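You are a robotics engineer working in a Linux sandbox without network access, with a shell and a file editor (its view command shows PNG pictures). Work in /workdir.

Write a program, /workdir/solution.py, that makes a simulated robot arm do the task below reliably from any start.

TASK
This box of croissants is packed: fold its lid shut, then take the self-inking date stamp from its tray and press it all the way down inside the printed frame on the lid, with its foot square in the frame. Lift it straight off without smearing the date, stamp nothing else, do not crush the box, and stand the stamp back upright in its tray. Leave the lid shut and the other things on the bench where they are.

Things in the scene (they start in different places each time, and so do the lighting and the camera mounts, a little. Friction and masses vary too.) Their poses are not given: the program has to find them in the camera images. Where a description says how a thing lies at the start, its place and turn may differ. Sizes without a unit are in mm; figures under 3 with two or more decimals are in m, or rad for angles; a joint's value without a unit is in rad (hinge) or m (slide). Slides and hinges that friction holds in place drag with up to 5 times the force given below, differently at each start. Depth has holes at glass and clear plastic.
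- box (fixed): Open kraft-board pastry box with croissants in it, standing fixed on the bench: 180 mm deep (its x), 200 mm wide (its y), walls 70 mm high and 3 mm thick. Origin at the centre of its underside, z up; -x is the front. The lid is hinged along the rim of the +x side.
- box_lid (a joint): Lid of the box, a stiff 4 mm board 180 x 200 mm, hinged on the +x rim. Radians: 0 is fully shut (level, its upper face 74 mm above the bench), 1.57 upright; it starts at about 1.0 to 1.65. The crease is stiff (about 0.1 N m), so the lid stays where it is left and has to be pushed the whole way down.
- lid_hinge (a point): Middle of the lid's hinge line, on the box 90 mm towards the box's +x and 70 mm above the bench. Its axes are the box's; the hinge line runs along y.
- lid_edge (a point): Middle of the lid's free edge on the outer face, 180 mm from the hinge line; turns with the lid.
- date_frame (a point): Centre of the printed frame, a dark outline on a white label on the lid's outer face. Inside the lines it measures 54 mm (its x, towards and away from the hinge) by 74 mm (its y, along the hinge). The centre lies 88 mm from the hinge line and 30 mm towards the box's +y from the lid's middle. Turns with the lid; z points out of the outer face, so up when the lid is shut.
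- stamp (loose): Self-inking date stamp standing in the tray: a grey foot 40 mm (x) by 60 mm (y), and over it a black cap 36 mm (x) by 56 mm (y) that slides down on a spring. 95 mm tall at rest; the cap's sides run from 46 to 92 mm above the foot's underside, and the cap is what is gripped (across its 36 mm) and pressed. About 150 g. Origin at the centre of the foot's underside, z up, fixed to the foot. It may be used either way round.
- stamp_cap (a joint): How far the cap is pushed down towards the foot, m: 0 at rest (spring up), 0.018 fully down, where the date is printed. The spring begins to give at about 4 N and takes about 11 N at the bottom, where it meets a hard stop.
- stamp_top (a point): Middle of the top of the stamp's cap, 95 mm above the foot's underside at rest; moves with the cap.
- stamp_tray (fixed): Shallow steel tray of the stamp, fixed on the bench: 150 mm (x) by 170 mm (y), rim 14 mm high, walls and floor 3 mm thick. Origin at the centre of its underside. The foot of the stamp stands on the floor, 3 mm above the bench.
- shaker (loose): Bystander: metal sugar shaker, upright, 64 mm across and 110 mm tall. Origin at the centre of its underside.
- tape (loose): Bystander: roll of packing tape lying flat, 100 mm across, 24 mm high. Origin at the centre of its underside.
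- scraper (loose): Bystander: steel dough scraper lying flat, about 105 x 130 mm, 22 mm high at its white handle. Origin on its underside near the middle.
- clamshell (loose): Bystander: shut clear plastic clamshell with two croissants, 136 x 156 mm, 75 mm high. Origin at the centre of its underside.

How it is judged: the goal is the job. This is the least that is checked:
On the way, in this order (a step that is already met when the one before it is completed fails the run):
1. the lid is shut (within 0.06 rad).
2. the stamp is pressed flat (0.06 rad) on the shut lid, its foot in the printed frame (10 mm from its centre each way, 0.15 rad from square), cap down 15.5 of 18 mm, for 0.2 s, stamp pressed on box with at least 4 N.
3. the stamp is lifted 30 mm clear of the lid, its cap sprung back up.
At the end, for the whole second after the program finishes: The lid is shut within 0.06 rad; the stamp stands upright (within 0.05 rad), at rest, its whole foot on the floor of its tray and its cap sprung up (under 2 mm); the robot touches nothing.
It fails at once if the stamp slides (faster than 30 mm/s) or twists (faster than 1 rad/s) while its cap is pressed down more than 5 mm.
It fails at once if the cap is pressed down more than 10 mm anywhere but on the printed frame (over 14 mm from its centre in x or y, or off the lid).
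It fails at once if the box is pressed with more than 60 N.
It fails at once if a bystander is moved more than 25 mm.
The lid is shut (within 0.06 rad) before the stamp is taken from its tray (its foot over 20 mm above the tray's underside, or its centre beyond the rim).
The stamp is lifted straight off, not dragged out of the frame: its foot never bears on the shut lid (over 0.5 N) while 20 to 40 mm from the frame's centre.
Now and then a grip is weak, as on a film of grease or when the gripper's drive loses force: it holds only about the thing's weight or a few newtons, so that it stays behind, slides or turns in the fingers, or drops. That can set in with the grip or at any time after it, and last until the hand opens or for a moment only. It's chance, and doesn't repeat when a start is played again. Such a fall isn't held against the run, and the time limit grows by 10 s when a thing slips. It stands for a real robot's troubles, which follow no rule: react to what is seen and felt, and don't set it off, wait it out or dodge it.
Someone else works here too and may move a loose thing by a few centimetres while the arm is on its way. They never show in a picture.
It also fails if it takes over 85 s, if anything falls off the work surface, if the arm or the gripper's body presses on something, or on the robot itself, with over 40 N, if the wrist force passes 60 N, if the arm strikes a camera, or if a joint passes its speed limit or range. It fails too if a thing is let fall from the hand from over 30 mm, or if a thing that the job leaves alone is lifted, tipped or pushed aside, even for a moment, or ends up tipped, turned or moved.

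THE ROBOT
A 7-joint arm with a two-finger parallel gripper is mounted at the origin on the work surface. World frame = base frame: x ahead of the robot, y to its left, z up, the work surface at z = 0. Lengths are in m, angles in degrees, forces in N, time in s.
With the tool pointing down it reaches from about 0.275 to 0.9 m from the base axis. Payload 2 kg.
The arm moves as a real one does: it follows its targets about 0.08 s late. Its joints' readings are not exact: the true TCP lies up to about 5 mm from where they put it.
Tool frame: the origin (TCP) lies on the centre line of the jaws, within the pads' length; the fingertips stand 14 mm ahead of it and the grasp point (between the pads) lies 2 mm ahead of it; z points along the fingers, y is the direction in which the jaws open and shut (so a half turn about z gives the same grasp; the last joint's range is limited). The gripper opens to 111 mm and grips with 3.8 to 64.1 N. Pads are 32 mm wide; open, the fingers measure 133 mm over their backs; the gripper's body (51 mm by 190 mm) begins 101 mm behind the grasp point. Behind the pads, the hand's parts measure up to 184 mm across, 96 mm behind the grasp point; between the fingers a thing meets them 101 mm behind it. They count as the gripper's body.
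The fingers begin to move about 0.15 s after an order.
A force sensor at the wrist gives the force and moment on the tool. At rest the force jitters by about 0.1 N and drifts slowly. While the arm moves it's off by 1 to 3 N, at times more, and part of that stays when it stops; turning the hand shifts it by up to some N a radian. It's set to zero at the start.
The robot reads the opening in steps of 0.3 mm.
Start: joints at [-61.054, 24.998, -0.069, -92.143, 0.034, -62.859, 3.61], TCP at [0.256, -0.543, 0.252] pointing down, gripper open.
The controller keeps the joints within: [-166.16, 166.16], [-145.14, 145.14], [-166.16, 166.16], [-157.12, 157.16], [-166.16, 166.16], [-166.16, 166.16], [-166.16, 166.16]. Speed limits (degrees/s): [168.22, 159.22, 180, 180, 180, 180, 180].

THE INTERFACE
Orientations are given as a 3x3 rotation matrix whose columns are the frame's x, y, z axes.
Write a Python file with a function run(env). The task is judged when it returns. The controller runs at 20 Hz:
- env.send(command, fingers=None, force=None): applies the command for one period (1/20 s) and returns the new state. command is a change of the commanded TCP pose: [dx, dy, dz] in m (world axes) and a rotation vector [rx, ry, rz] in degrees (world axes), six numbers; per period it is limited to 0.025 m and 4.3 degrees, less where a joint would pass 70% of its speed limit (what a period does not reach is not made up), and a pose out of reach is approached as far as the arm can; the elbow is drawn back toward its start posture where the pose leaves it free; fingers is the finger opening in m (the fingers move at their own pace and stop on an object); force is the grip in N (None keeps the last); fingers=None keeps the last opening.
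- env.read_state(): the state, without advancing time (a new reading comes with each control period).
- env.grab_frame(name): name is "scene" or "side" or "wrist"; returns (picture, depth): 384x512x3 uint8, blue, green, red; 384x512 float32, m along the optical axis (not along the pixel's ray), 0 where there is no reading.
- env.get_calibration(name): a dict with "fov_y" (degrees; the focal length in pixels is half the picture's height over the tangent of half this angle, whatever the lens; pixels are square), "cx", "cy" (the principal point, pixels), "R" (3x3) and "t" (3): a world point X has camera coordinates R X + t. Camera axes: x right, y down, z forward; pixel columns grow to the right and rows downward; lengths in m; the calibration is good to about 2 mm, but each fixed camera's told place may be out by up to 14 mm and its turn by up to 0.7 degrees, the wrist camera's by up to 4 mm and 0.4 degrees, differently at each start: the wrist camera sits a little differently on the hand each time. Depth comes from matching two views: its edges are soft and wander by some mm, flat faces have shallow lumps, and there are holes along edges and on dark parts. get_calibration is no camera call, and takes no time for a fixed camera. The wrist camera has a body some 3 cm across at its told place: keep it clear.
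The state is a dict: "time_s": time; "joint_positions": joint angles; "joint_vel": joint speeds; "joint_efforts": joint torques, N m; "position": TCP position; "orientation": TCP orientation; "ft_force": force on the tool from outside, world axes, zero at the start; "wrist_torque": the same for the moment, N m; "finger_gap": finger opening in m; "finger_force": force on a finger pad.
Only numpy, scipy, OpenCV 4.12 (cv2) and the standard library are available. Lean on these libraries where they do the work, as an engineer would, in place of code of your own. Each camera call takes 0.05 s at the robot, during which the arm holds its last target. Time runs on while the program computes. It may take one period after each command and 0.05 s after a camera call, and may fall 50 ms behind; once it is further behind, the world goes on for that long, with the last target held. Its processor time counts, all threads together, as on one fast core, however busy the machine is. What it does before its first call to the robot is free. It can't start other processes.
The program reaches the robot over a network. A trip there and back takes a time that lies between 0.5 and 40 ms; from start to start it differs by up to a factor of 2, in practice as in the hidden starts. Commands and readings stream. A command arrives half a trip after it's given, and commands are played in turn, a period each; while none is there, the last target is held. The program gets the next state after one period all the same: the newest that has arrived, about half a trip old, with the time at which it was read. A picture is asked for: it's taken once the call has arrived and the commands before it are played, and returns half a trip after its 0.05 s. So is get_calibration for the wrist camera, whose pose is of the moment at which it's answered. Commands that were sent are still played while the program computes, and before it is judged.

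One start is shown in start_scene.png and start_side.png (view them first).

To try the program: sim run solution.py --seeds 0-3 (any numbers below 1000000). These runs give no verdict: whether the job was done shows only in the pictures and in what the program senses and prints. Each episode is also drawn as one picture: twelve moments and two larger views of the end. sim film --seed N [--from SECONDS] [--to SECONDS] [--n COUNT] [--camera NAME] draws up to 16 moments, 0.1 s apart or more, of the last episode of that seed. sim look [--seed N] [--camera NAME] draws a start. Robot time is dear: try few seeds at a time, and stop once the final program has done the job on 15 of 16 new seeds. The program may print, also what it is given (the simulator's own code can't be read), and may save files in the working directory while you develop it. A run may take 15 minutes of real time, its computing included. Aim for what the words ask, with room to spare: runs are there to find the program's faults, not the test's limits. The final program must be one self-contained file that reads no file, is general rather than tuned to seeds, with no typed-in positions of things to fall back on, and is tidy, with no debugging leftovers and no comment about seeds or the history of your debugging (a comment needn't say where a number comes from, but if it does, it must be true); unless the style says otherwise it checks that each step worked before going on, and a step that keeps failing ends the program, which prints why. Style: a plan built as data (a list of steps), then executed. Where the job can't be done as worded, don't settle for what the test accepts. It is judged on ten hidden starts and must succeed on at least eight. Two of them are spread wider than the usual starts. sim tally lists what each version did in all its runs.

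View /workdir/start_scene.png

View /workdir/start_side.png

```bash
cd /workdir; ls -la; sim --help; sim run --help; sim look --help; sim film --help; nproc; python3 -V
```

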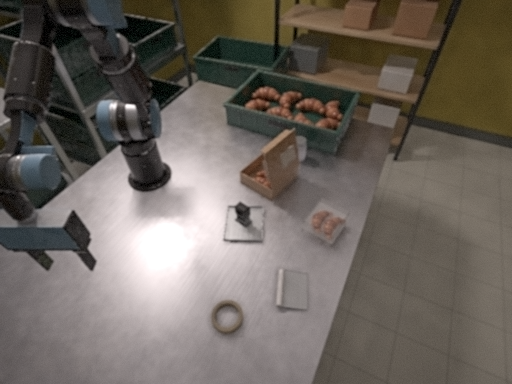

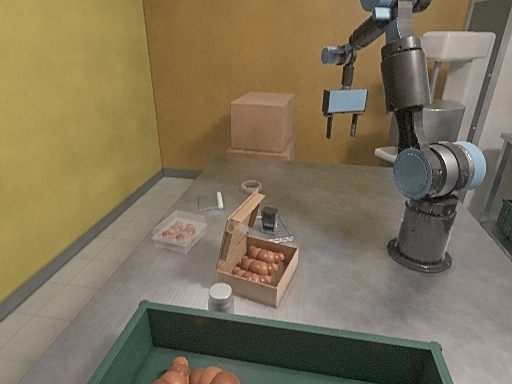

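```text
total 560
drwxr-xr-x  3 agent agent   4096 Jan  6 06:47 .
drwxr-xr-x 23 root  root    4096 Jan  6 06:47 ..
drwxr-xr-x  2 agent agent   4096 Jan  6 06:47 pics
-rw-r--r--  1 agent agent 268884 Jan  1  1970 start_scene.png
-rw-r--r--  1 agent agent 287094 Jan  1  1970 start_side.png
usage: sim [-h] {run,look,film,tally} ...

positional arguments:
  {run,look,film,tally}

options:
  -h, --help            show this help message and exit
usage: sim run [-h] [--seeds SEEDS] [--film] program

positional arguments:
  program

options:
  -h, --help     show this help message and exit
  --seeds SEEDS
  --film
usage: sim look [-h] [--seed SEED] [--camera CAMERA]

options:
  -h, --help       show this help message and exit
  --seed SEED
  --camera CAMERA
usage: sim film [-h] [--seed SEED] [--from START] [--to STOP] [--n N]
                [--camera CAMERA]

options:
  -h, --help       show this help message and exit
  --seed SEED
  --from START
  --to STOP
  --n N
  --camera CAMERA
4
Python 3.13.15
```

```bash
cd /workdir; for s in 1 2 3 4 5 6; do sim look --seed $s; done; ls pics; python3 -c "import matplotlib; print(matplotlib.__version__)"; python3 -c "import scipy; print(scipy.__version__)"; pip list 2>/dev/null
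```

```text
picture: /workdir/pics/look_1.png
picture: /workdir/pics/look_2.png
picture: /workdir/pics/look_3.png
picture: /workdir/pics/look_4.png
picture: /workdir/pics/look_5.png
picture: /workdir/pics/look_6.png
look_1.png
look_2.png
look_3.png
look_4.png
look_5.png
look_6.png
1.16.1
Traceback (most recent call last):
  File "<string>", line 1, in <module>
    import matplotlib; print(matplotlib.__version__)
    ^^^^^^^^^^^^^^^^^
ModuleNotFoundError: No module named 'matplotlib'
```

```bash
cd /workdir; python3 -c "
import cv2,numpy as np
ims=[cv2.imread(f'pics/look_{i}.png') for i in range(1,7)]
print(ims[0].shape)
cv2.imwrite('pics/m.png',np.vstack([np.hstack(ims[:3]),np.hstack(ims[3:])]))"
```

View /workdir/pics/m.png

```text
(384, 512, 3)
```

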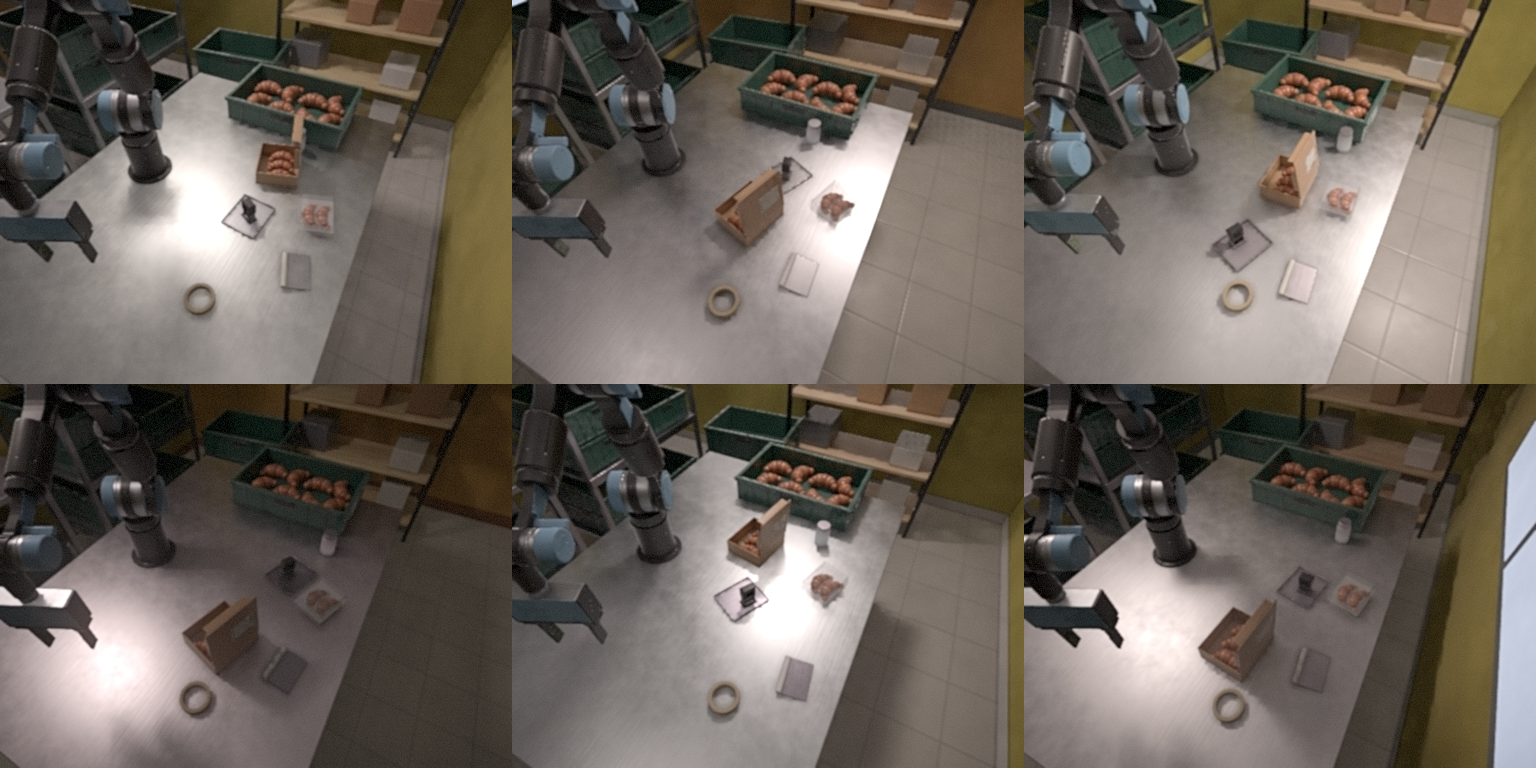

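```bash
cd /workdir; mkdir -p data; cat > probe.py <<'E'
import numpy as np, pickle, time, os
from scipy.spatial.transform import Rotation as Ro
def run(env):
    np.set_printoptions(precision=4,suppress=True)
    s=env.read_state(); print(s)
    out={}
    def snap(k,n):
        im,d=env.grab_frame(n); c=env.get_calibration(n); out[k]=(im,d,c,env.read_state())
        return c
    for n in ('scene','side','wrist'):
        c=snap(n,n); print(n,c, 'pos',-np.array(c['R']).T@np.array(c['t']))
    R0=np.array(s['orientation']); p=np.array(s['position']); R=R0.copy()
    Rc=np.array(c['R']); print('cam in tool',R0.T@(-Rc.T@np.array(c['t'])-p), R0.T@Rc.T)
    def go(q,Rq,T):
        nonlocal p,R
        n=int(T*20); rv=Ro.from_matrix(Rq@R.T).as_rotvec(degrees=True); d=np.array(q)-p
        u=np.linspace(0,1,n+1); u=np.diff(u*u*(3-2*u))
        for a in u: st=env.send(np.r_[d*a,rv*a])
        p=np.array(q);R=Rq
        for i in range(8): st=env.send(np.zeros(6))
        print(st['time_s'],np.array(st['position'])-p,st['joint_positions'],st['ft_force'],Ro.from_matrix(np.array(st['orientation'])@R.T).as_rotvec(degrees=True))
    R1=Ro.from_euler('z',64.7,degrees=True).as_matrix()@R0
    print(R1)
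    go([0.35,-0.4,0.42],Ro.from_euler('z',30,degrees=True).as_matrix()@R0,1.5)
    for i,y in enumerate((-0.2,0,0.2)):
        go([0.48,y,0.42],R1,1.5); snap(f'w{i}','wrist')
    snap('scene2','scene');snap('side2','side')
    pickle.dump(out,open(f'data/p{len(os.listdir("data"))}.pk','wb'))
E
sim run probe.py --seeds 1-2; ls data pics
```

```text
seed 1: ran (9.32 s)
  peaks (forces smoothed over 0.04 s; joint_speed as a share of its limit): {'wrist_N': 0.84, 'joint_speed': 0.13}
  printed:
    {'time_s': 0.0, 'joint_positions': array([-61.0543,  24.9983,  -0.0648, -92.1896,   0.0414, -62.8602,
             3.6094]), 'joint_vel': array([-0.1469, -0.0137,  0.1882,  0.1514,  0.1013,  0.1134,  0.0875]), 'joint_efforts': array([ -0.0036, -44.6963,  -2.0729,  13.9437,  -0.7023,   0.0026,
             0.0039]), 'position': array([ 0.2559, -0.5422,  0.2522]), 'orientation': array([[ 0.4267, -0.9044, -0.0003],
           [-0.9044, -0.4267,  0.0008],
           [-0.0008, -0.0001, -1.    ]]), 'ft_force': array([0., 0., 0.]), 'wrist_torque': array([ 0.0054, -0.0125,  0.0037]), 'finger_force': 0.0, 'finger_gap': 0.111132}
    scene {'fov_y': 62.950515350574776, 'cx': 259.1364066801206, 'cy': 191.60446095676966, 'R': array([[ 0.8959,  0.4441,  0.0091],
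           [ 0.3357, -0.6635, -0.6686],
           [-0.2909,  0.6021, -0.7436]]), 't': array([-0.5022, -0.1105,  1.4312])} pos [ 0.9035 -0.7119  0.9949]
    side {'fov_y': 60.41041831402775, 'cx': 253.5500252754104, 'cy': 188.00542595028185, 'R': array([[-0.9853, -0.1698, -0.0173],
           [-0.0556,  0.4153, -0.908 ],
           [ 0.1613, -0.8937, -0.4187]]), 't': array([0.5658, 0.1913, 1.0909])} pos [0.3921 0.9916 0.6402]
    wrist {'fov_y': 51.24535731491585, 'cx': 253.102113331765, 'cy': 183.63133588870002, 'R': array([[-0.9044, -0.4266, -0.0007],
           [-0.4146,  0.8785,  0.2374],
           [-0.1007,  0.215 , -0.9714]]), 't': array([-0.0065,  0.5502,  0.5819])} pos [ 0.2808 -0.6113  0.4346]
    cam in tool [ 0.0729  0.0069 -0.1825] [[-0.0001 -0.9716 -0.2366]
     [ 1.      0.0001 -0.0006]
     [ 0.0006 -0.2366  0.9716]]
    [[ 1.     -0.0007 -0.0008]
     [-0.0007 -1.      0.0001]
     [-0.0008 -0.0001 -1.    ]]
    2.0583 [-0.0003 -0.0007  0.0003] [-49.2688  11.3429   5.5998 -87.2121  -1.1391 -81.5018  -8.8361] [ 1.6316  2.3216 -0.0157] [-0.0508 -0.0159 -0.0319]
    3.9583 [-0.0002 -0.0012  0.0004] [-27.4956   9.2449  10.7924 -89.7644  -1.7846 -81.1465 -16.4618] [ 1.9486  5.8772 -0.3172] [-0.047  -0.0459 -0.0625]
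    5.9167 [ 0.0001 -0.001   0.0002] [ -4.4018   5.0985   9.8559 -94.6698  -0.8846 -80.3172   5.6943] [ 1.9224  5.5338 -0.1149] [-0.0078 -0.0391 -0.088 ]
    7.8667 [ 0.0004 -0.0012  0.0006] [ 17.6596   9.1763  10.884  -89.826   -1.7952 -81.1377  28.7956] [2.0558 5.647  0.1037] [-0.0363 -0.0948 -0.0709]
seed 2: ran (9.33 s)
  peaks (forces smoothed over 0.04 s; joint_speed as a share of its limit): {'wrist_N': 0.84, 'joint_speed': 0.13}
  printed:
    {'time_s': 0.0, 'joint_positions': array([-61.0535,  24.9983,  -0.0644, -92.1891,   0.0408, -62.8597,
             3.6098]), 'joint_vel': array([ 0.1199,  0.0584,  0.1015, -0.1365,  0.079 ,  0.0212,  0.0317]), 'joint_efforts': array([ -0.0042, -44.7003,  -2.0793,  13.9385,  -0.705 ,   0.0013,
            -0.0007]), 'position': array([ 0.2559, -0.5422,  0.2522]), 'orientation': array([[ 0.4267, -0.9044, -0.0003],
           [-0.9044, -0.4267,  0.0008],
           [-0.0008, -0.0001, -1.    ]]), 'ft_force': array([0., 0., 0.]), 'wrist_torque': array([ 0.0014,  0.0072, -0.0039]), 'finger_force': 0.0, 'finger_gap': 0.111132}
    scene {'fov_y': 62.950515350574776, 'cx': 259.1364066801206, 'cy': 191.60446095676966, 'R': array([[ 0.8932,  0.4495, -0.0131],
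           [ 0.3385, -0.6912, -0.6385],
           [-0.2961,  0.5659, -0.7695]]), 't': array([-0.4971, -0.129 ,  1.4395])} pos [ 0.9139 -0.6802  1.0188]
    side {'fov_y': 60.41041831402775, 'cx': 253.5500252754104, 'cy': 188.00542595028185, 'R': array([[-0.9799, -0.1994, -0.0014],
           [-0.0845,  0.4219, -0.9027],
           [ 0.1806, -0.8844, -0.4303]]), 't': array([0.5831, 0.2097, 1.0997])} pos [0.3906 1.0004 0.6634]
    wrist {'fov_y': 51.24535731491585, 'cx': 253.102113331765, 'cy': 183.63133588870002, 'R': array([[-0.9044, -0.4266, -0.0007],
           [-0.4146,  0.8785,  0.2374],
           [-0.1007,  0.215 , -0.9714]]), 't': array([-0.0065,  0.5502,  0.5819])} pos [ 0.2808 -0.6113  0.4346]
    cam in tool [ 0.0729  0.0069 -0.1825] [[-0.0001 -0.9716 -0.2366]
     [ 1.      0.     -0.0006]
     [ 0.0006 -0.2366  0.9716]]
    [[ 1.     -0.0007 -0.0008]
     [-0.0007 -1.      0.0001]
     [-0.0008 -0.0001 -1.    ]]
    2.0583 [-0.0003 -0.0007  0.0003] [-49.2686  11.3424   5.5994 -87.2128  -1.1395 -81.5018  -8.8371] [ 0.4264  0.6976 -0.2865] [-0.0502 -0.0148 -0.0319]
    3.9583 [-0.0002 -0.0012  0.0004] [-27.4958   9.2436  10.7933 -89.7665  -1.7841 -81.1445 -16.4618] [-0.1453  2.0852  0.1173] [-0.0465 -0.0463 -0.0629]
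    5.9167 [ 0.0001 -0.001   0.0002] [ -4.4018   5.0979   9.8564 -94.6718  -0.8842 -80.3176   5.6952] [-0.3136  1.8333  0.209 ] [-0.0074 -0.0363 -0.0895]
    7.875 [ 0.0004 -0.0012  0.0006] [ 17.66     9.1762  10.8834 -89.8284  -1.7948 -81.1361  28.7969] [-0.3573  1.8228 -0.0556] [-0.036  -0.0931 -0.0733]
seed 1 drawn, picture: /workdir/pics/film_2_1.png
seed 2 drawn, picture: /workdir/pics/film_2_2.png
2 run
data:
p0.pk
p1.pk

pics:
film_2_1.png
film_2_2.png
look_1.png
look_2.png
look_3.png
look_4.png
look_5.png
look_6.png
m.png
```

```bash
cd /workdir; cat > viz.py <<'E'
import cv2,numpy as np,pickle,sys
def cloud(d,c):
    f=192/np.tan(np.radians(c['fov_y'])/2); v,u=np.mgrid[:384,:512]
    X=np.stack([(u-c['cx'])/f*d,(v-c['cy'])/f*d,d],-1)
    return (X-c['t'])@c['R']
def hcol(d,c,top=0.25):
    z=cloud(d,c)[...,2]; h=cv2.applyColorMap(np.clip((z+0.02)/top*255,0,255).astype(np.uint8),cv2.COLORMAP_TURBO); h[d==0]=0; return h
if __name__=='__main__':
    o=pickle.load(open(sys.argv[1],'rb')); ks=sys.argv[2:]
    cv2.imwrite('pics/m.png',np.vstack([np.hstack([o[k][0] for k in ks]),np.hstack([hcol(*o[k][1:3]) for k in ks])]))
E
python3 viz.py data/p0.pk w0 w1 w2; cp pics/m.png pics/m1.png; python3 viz.py data/p1.pk scene side w1
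```

View /workdir/pics/m1.png

View /workdir/pics/m.png

View /workdir/pics/film_2_1.png

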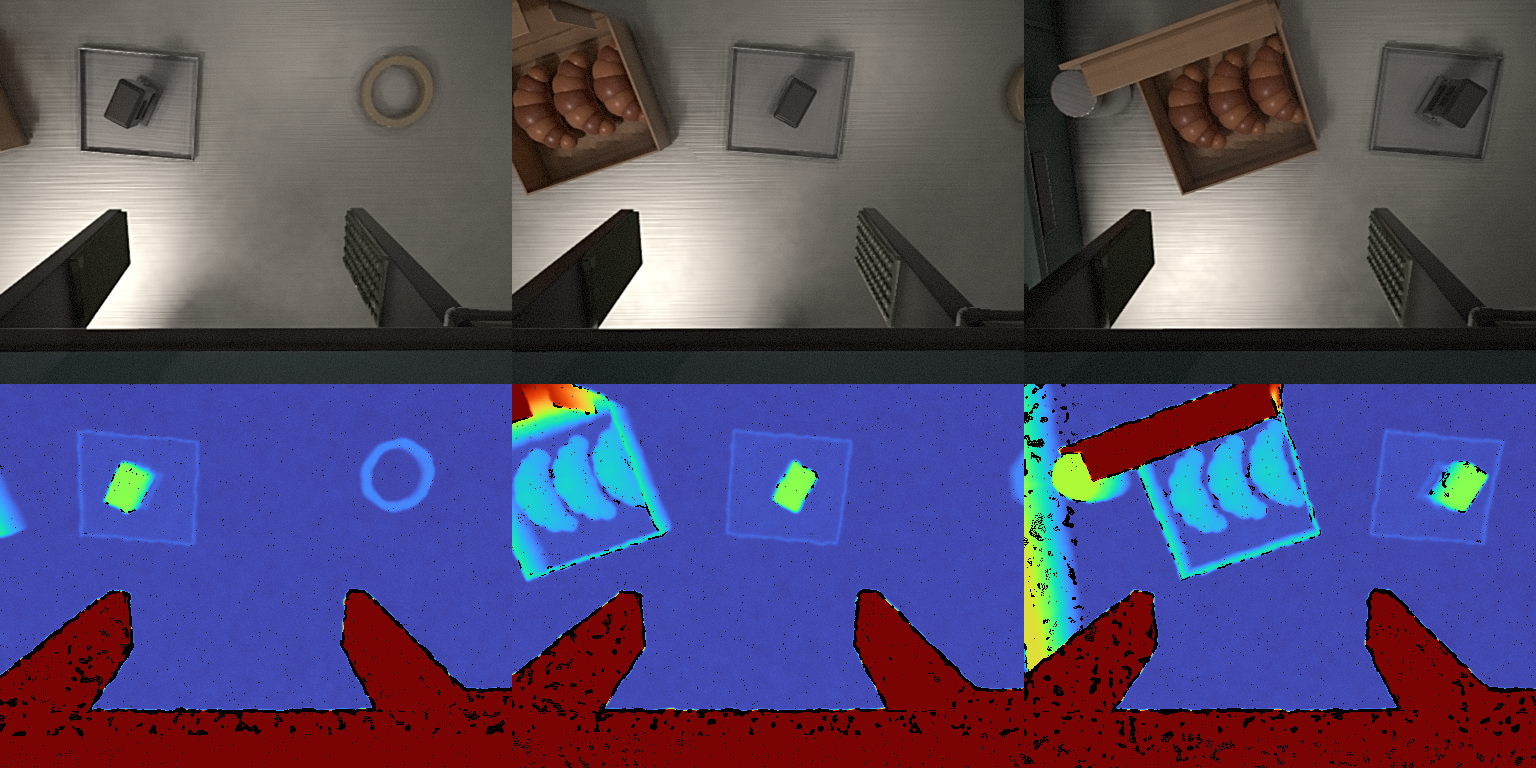

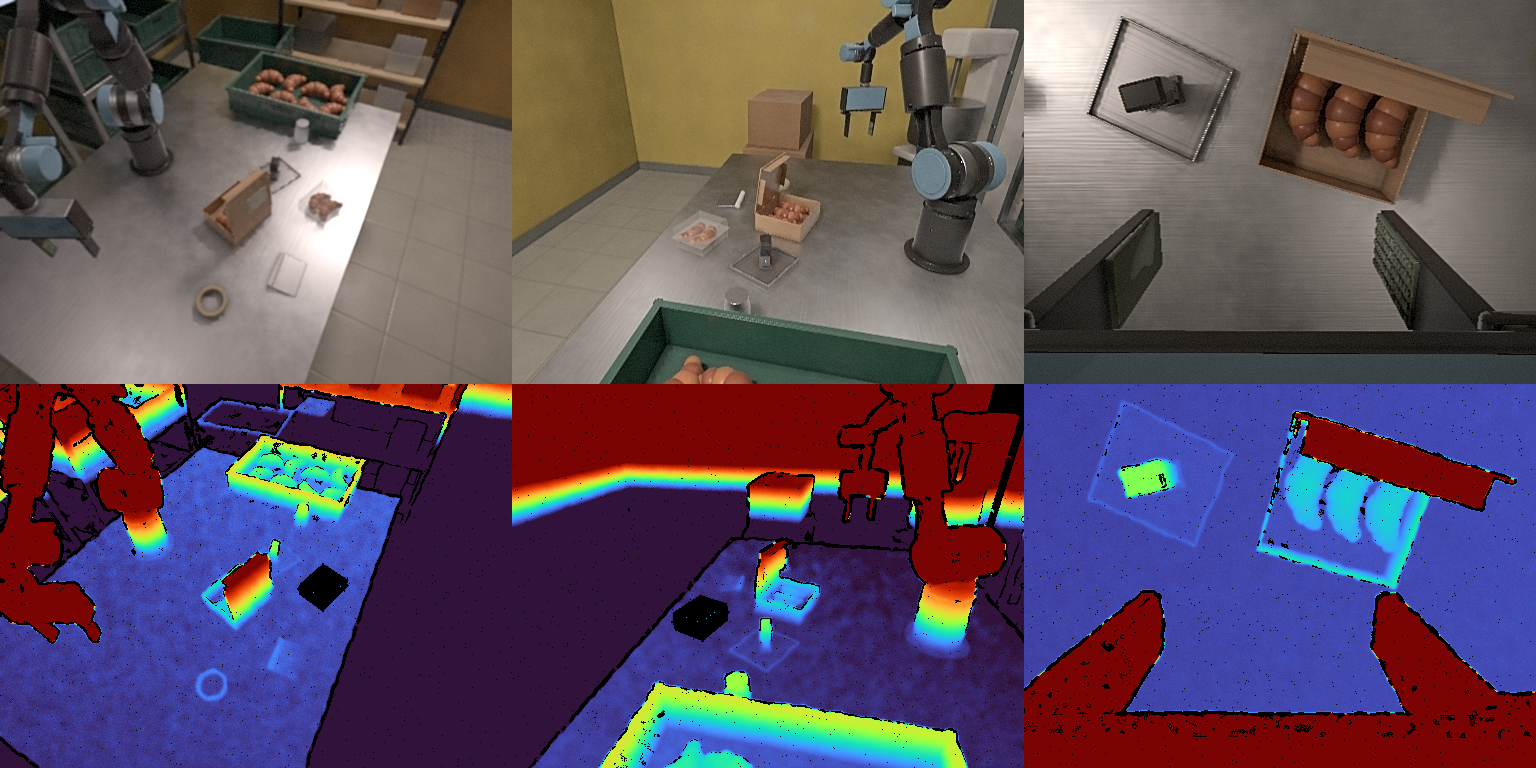

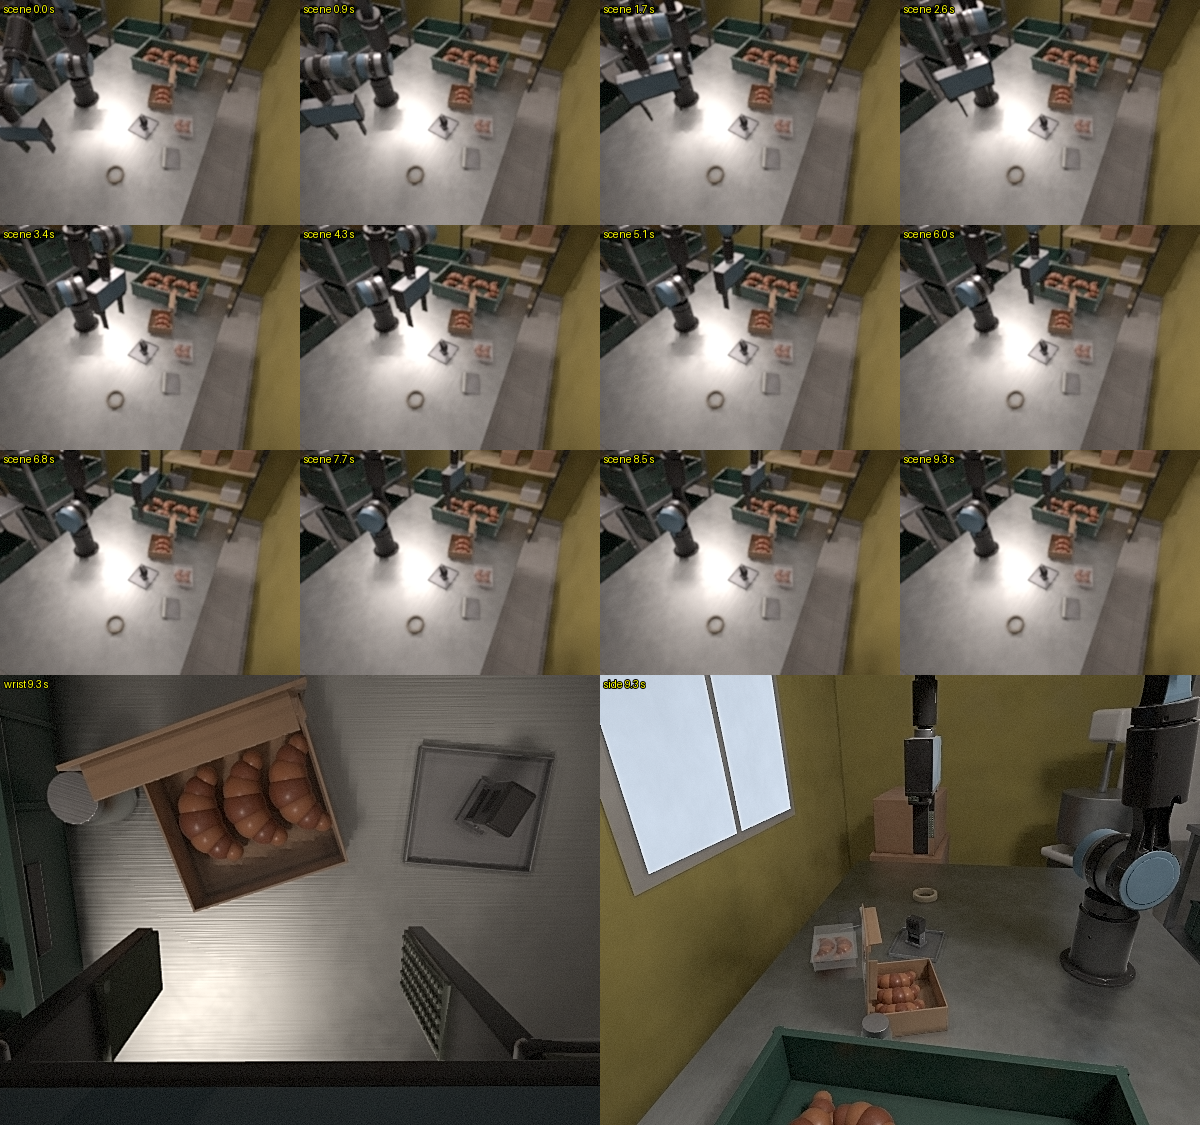

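```bash
cd /workdir; cat > t1.py <<'E'
from viz import *
rows=[]
for f in ('p0','p1'):
    o=pickle.load(open(f'data/{f}.pk','rb')); r=[]
    for ks in (['scene'],['side'],['w0','w1','w2']):
        H=np.full((600,500),-1.0)
        for k in ks:
            im,d,c,_=o[k]; P=cloud(d,c)[d>0]; P=P[P[:,2]<0.3]
            i=((0.7-P[:,1])*500).astype(int); j=(P[:,0]*500).astype(int); m=(i>=0)&(i<600)&(j>=0)&(j<500)
            np.maximum.at(H,(i[m],j[m]),P[m,2])
            t=P[(abs(P[:,2])<0.03)&(P[:,0]>0.25)&(P[:,0]<0.8)&(abs(P[:,1])<0.4)]
            A=np.c_[t[:,:2]-[0.5,0],np.ones(len(t))]; w=np.linalg.lstsq(A,t[:,2],rcond=None)[0]
            for _ in range(3):
                e=A@w-t[:,2]; m=abs(e)<2*e.std()*0.7; w=np.linalg.lstsq(A[m],t[m,2],rcond=None)[0]
            print(f,k,w.round(4),1.48*np.median(abs(A@w-t[:,2])))
        h=cv2.applyColorMap(np.clip((H+0.02)/0.3*255,0,255).astype(np.uint8),cv2.COLORMAP_TURBO); h[H==-1]=0; r.append(h)
    rows.append(np.hstack(r))
cv2.imwrite('pics/m.png',np.vstack(rows))
o=pickle.load(open('data/p0.pk','rb'));o1=pickle.load(open('data/p1.pk','rb'))
z=lambda im,x,y,s:cv2.resize(im[y:y+s,x:x+s],(500,500),interpolation=cv2.INTER_CUBIC)
cv2.imwrite('pics/m1.png',np.hstack([z(o['w2'][0],380,50,110),z(o1['side'][0],210,140,140),z(o1['scene'][0],190,150,110)]))
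E
python3 t1.py
```

View /workdir/pics/m.png

View /workdir/pics/m1.png

```text
p0 scene [ 0.0017  0.0074 -0.0051] 0.003013382003484467
p0 side [-0.0047 -0.0014 -0.0047] 0.00253436496158494
p0 w0 [-0.0018  0.0014 -0.0005] 0.0013742992290518817
p0 w1 [-0.0001  0.0018 -0.0002] 0.001535394725892471
p0 w2 [ 0.0005  0.0019 -0.0007] 0.00170540464051702
p1 scene [0.0013 0.0114 0.0008] 0.003006234590713237
p1 side [ 0.0123  0.0048 -0.0109] 0.0025157730758006047
p1 w0 [ 0.0001 -0.0017 -0.0018] 0.0015031696510332197
p1 w1 [ 0.001  -0.0038 -0.0011] 0.0014819072053360025
p1 w2 [ 0.0022 -0.0046 -0.0003] 0.0016356351176890238
```

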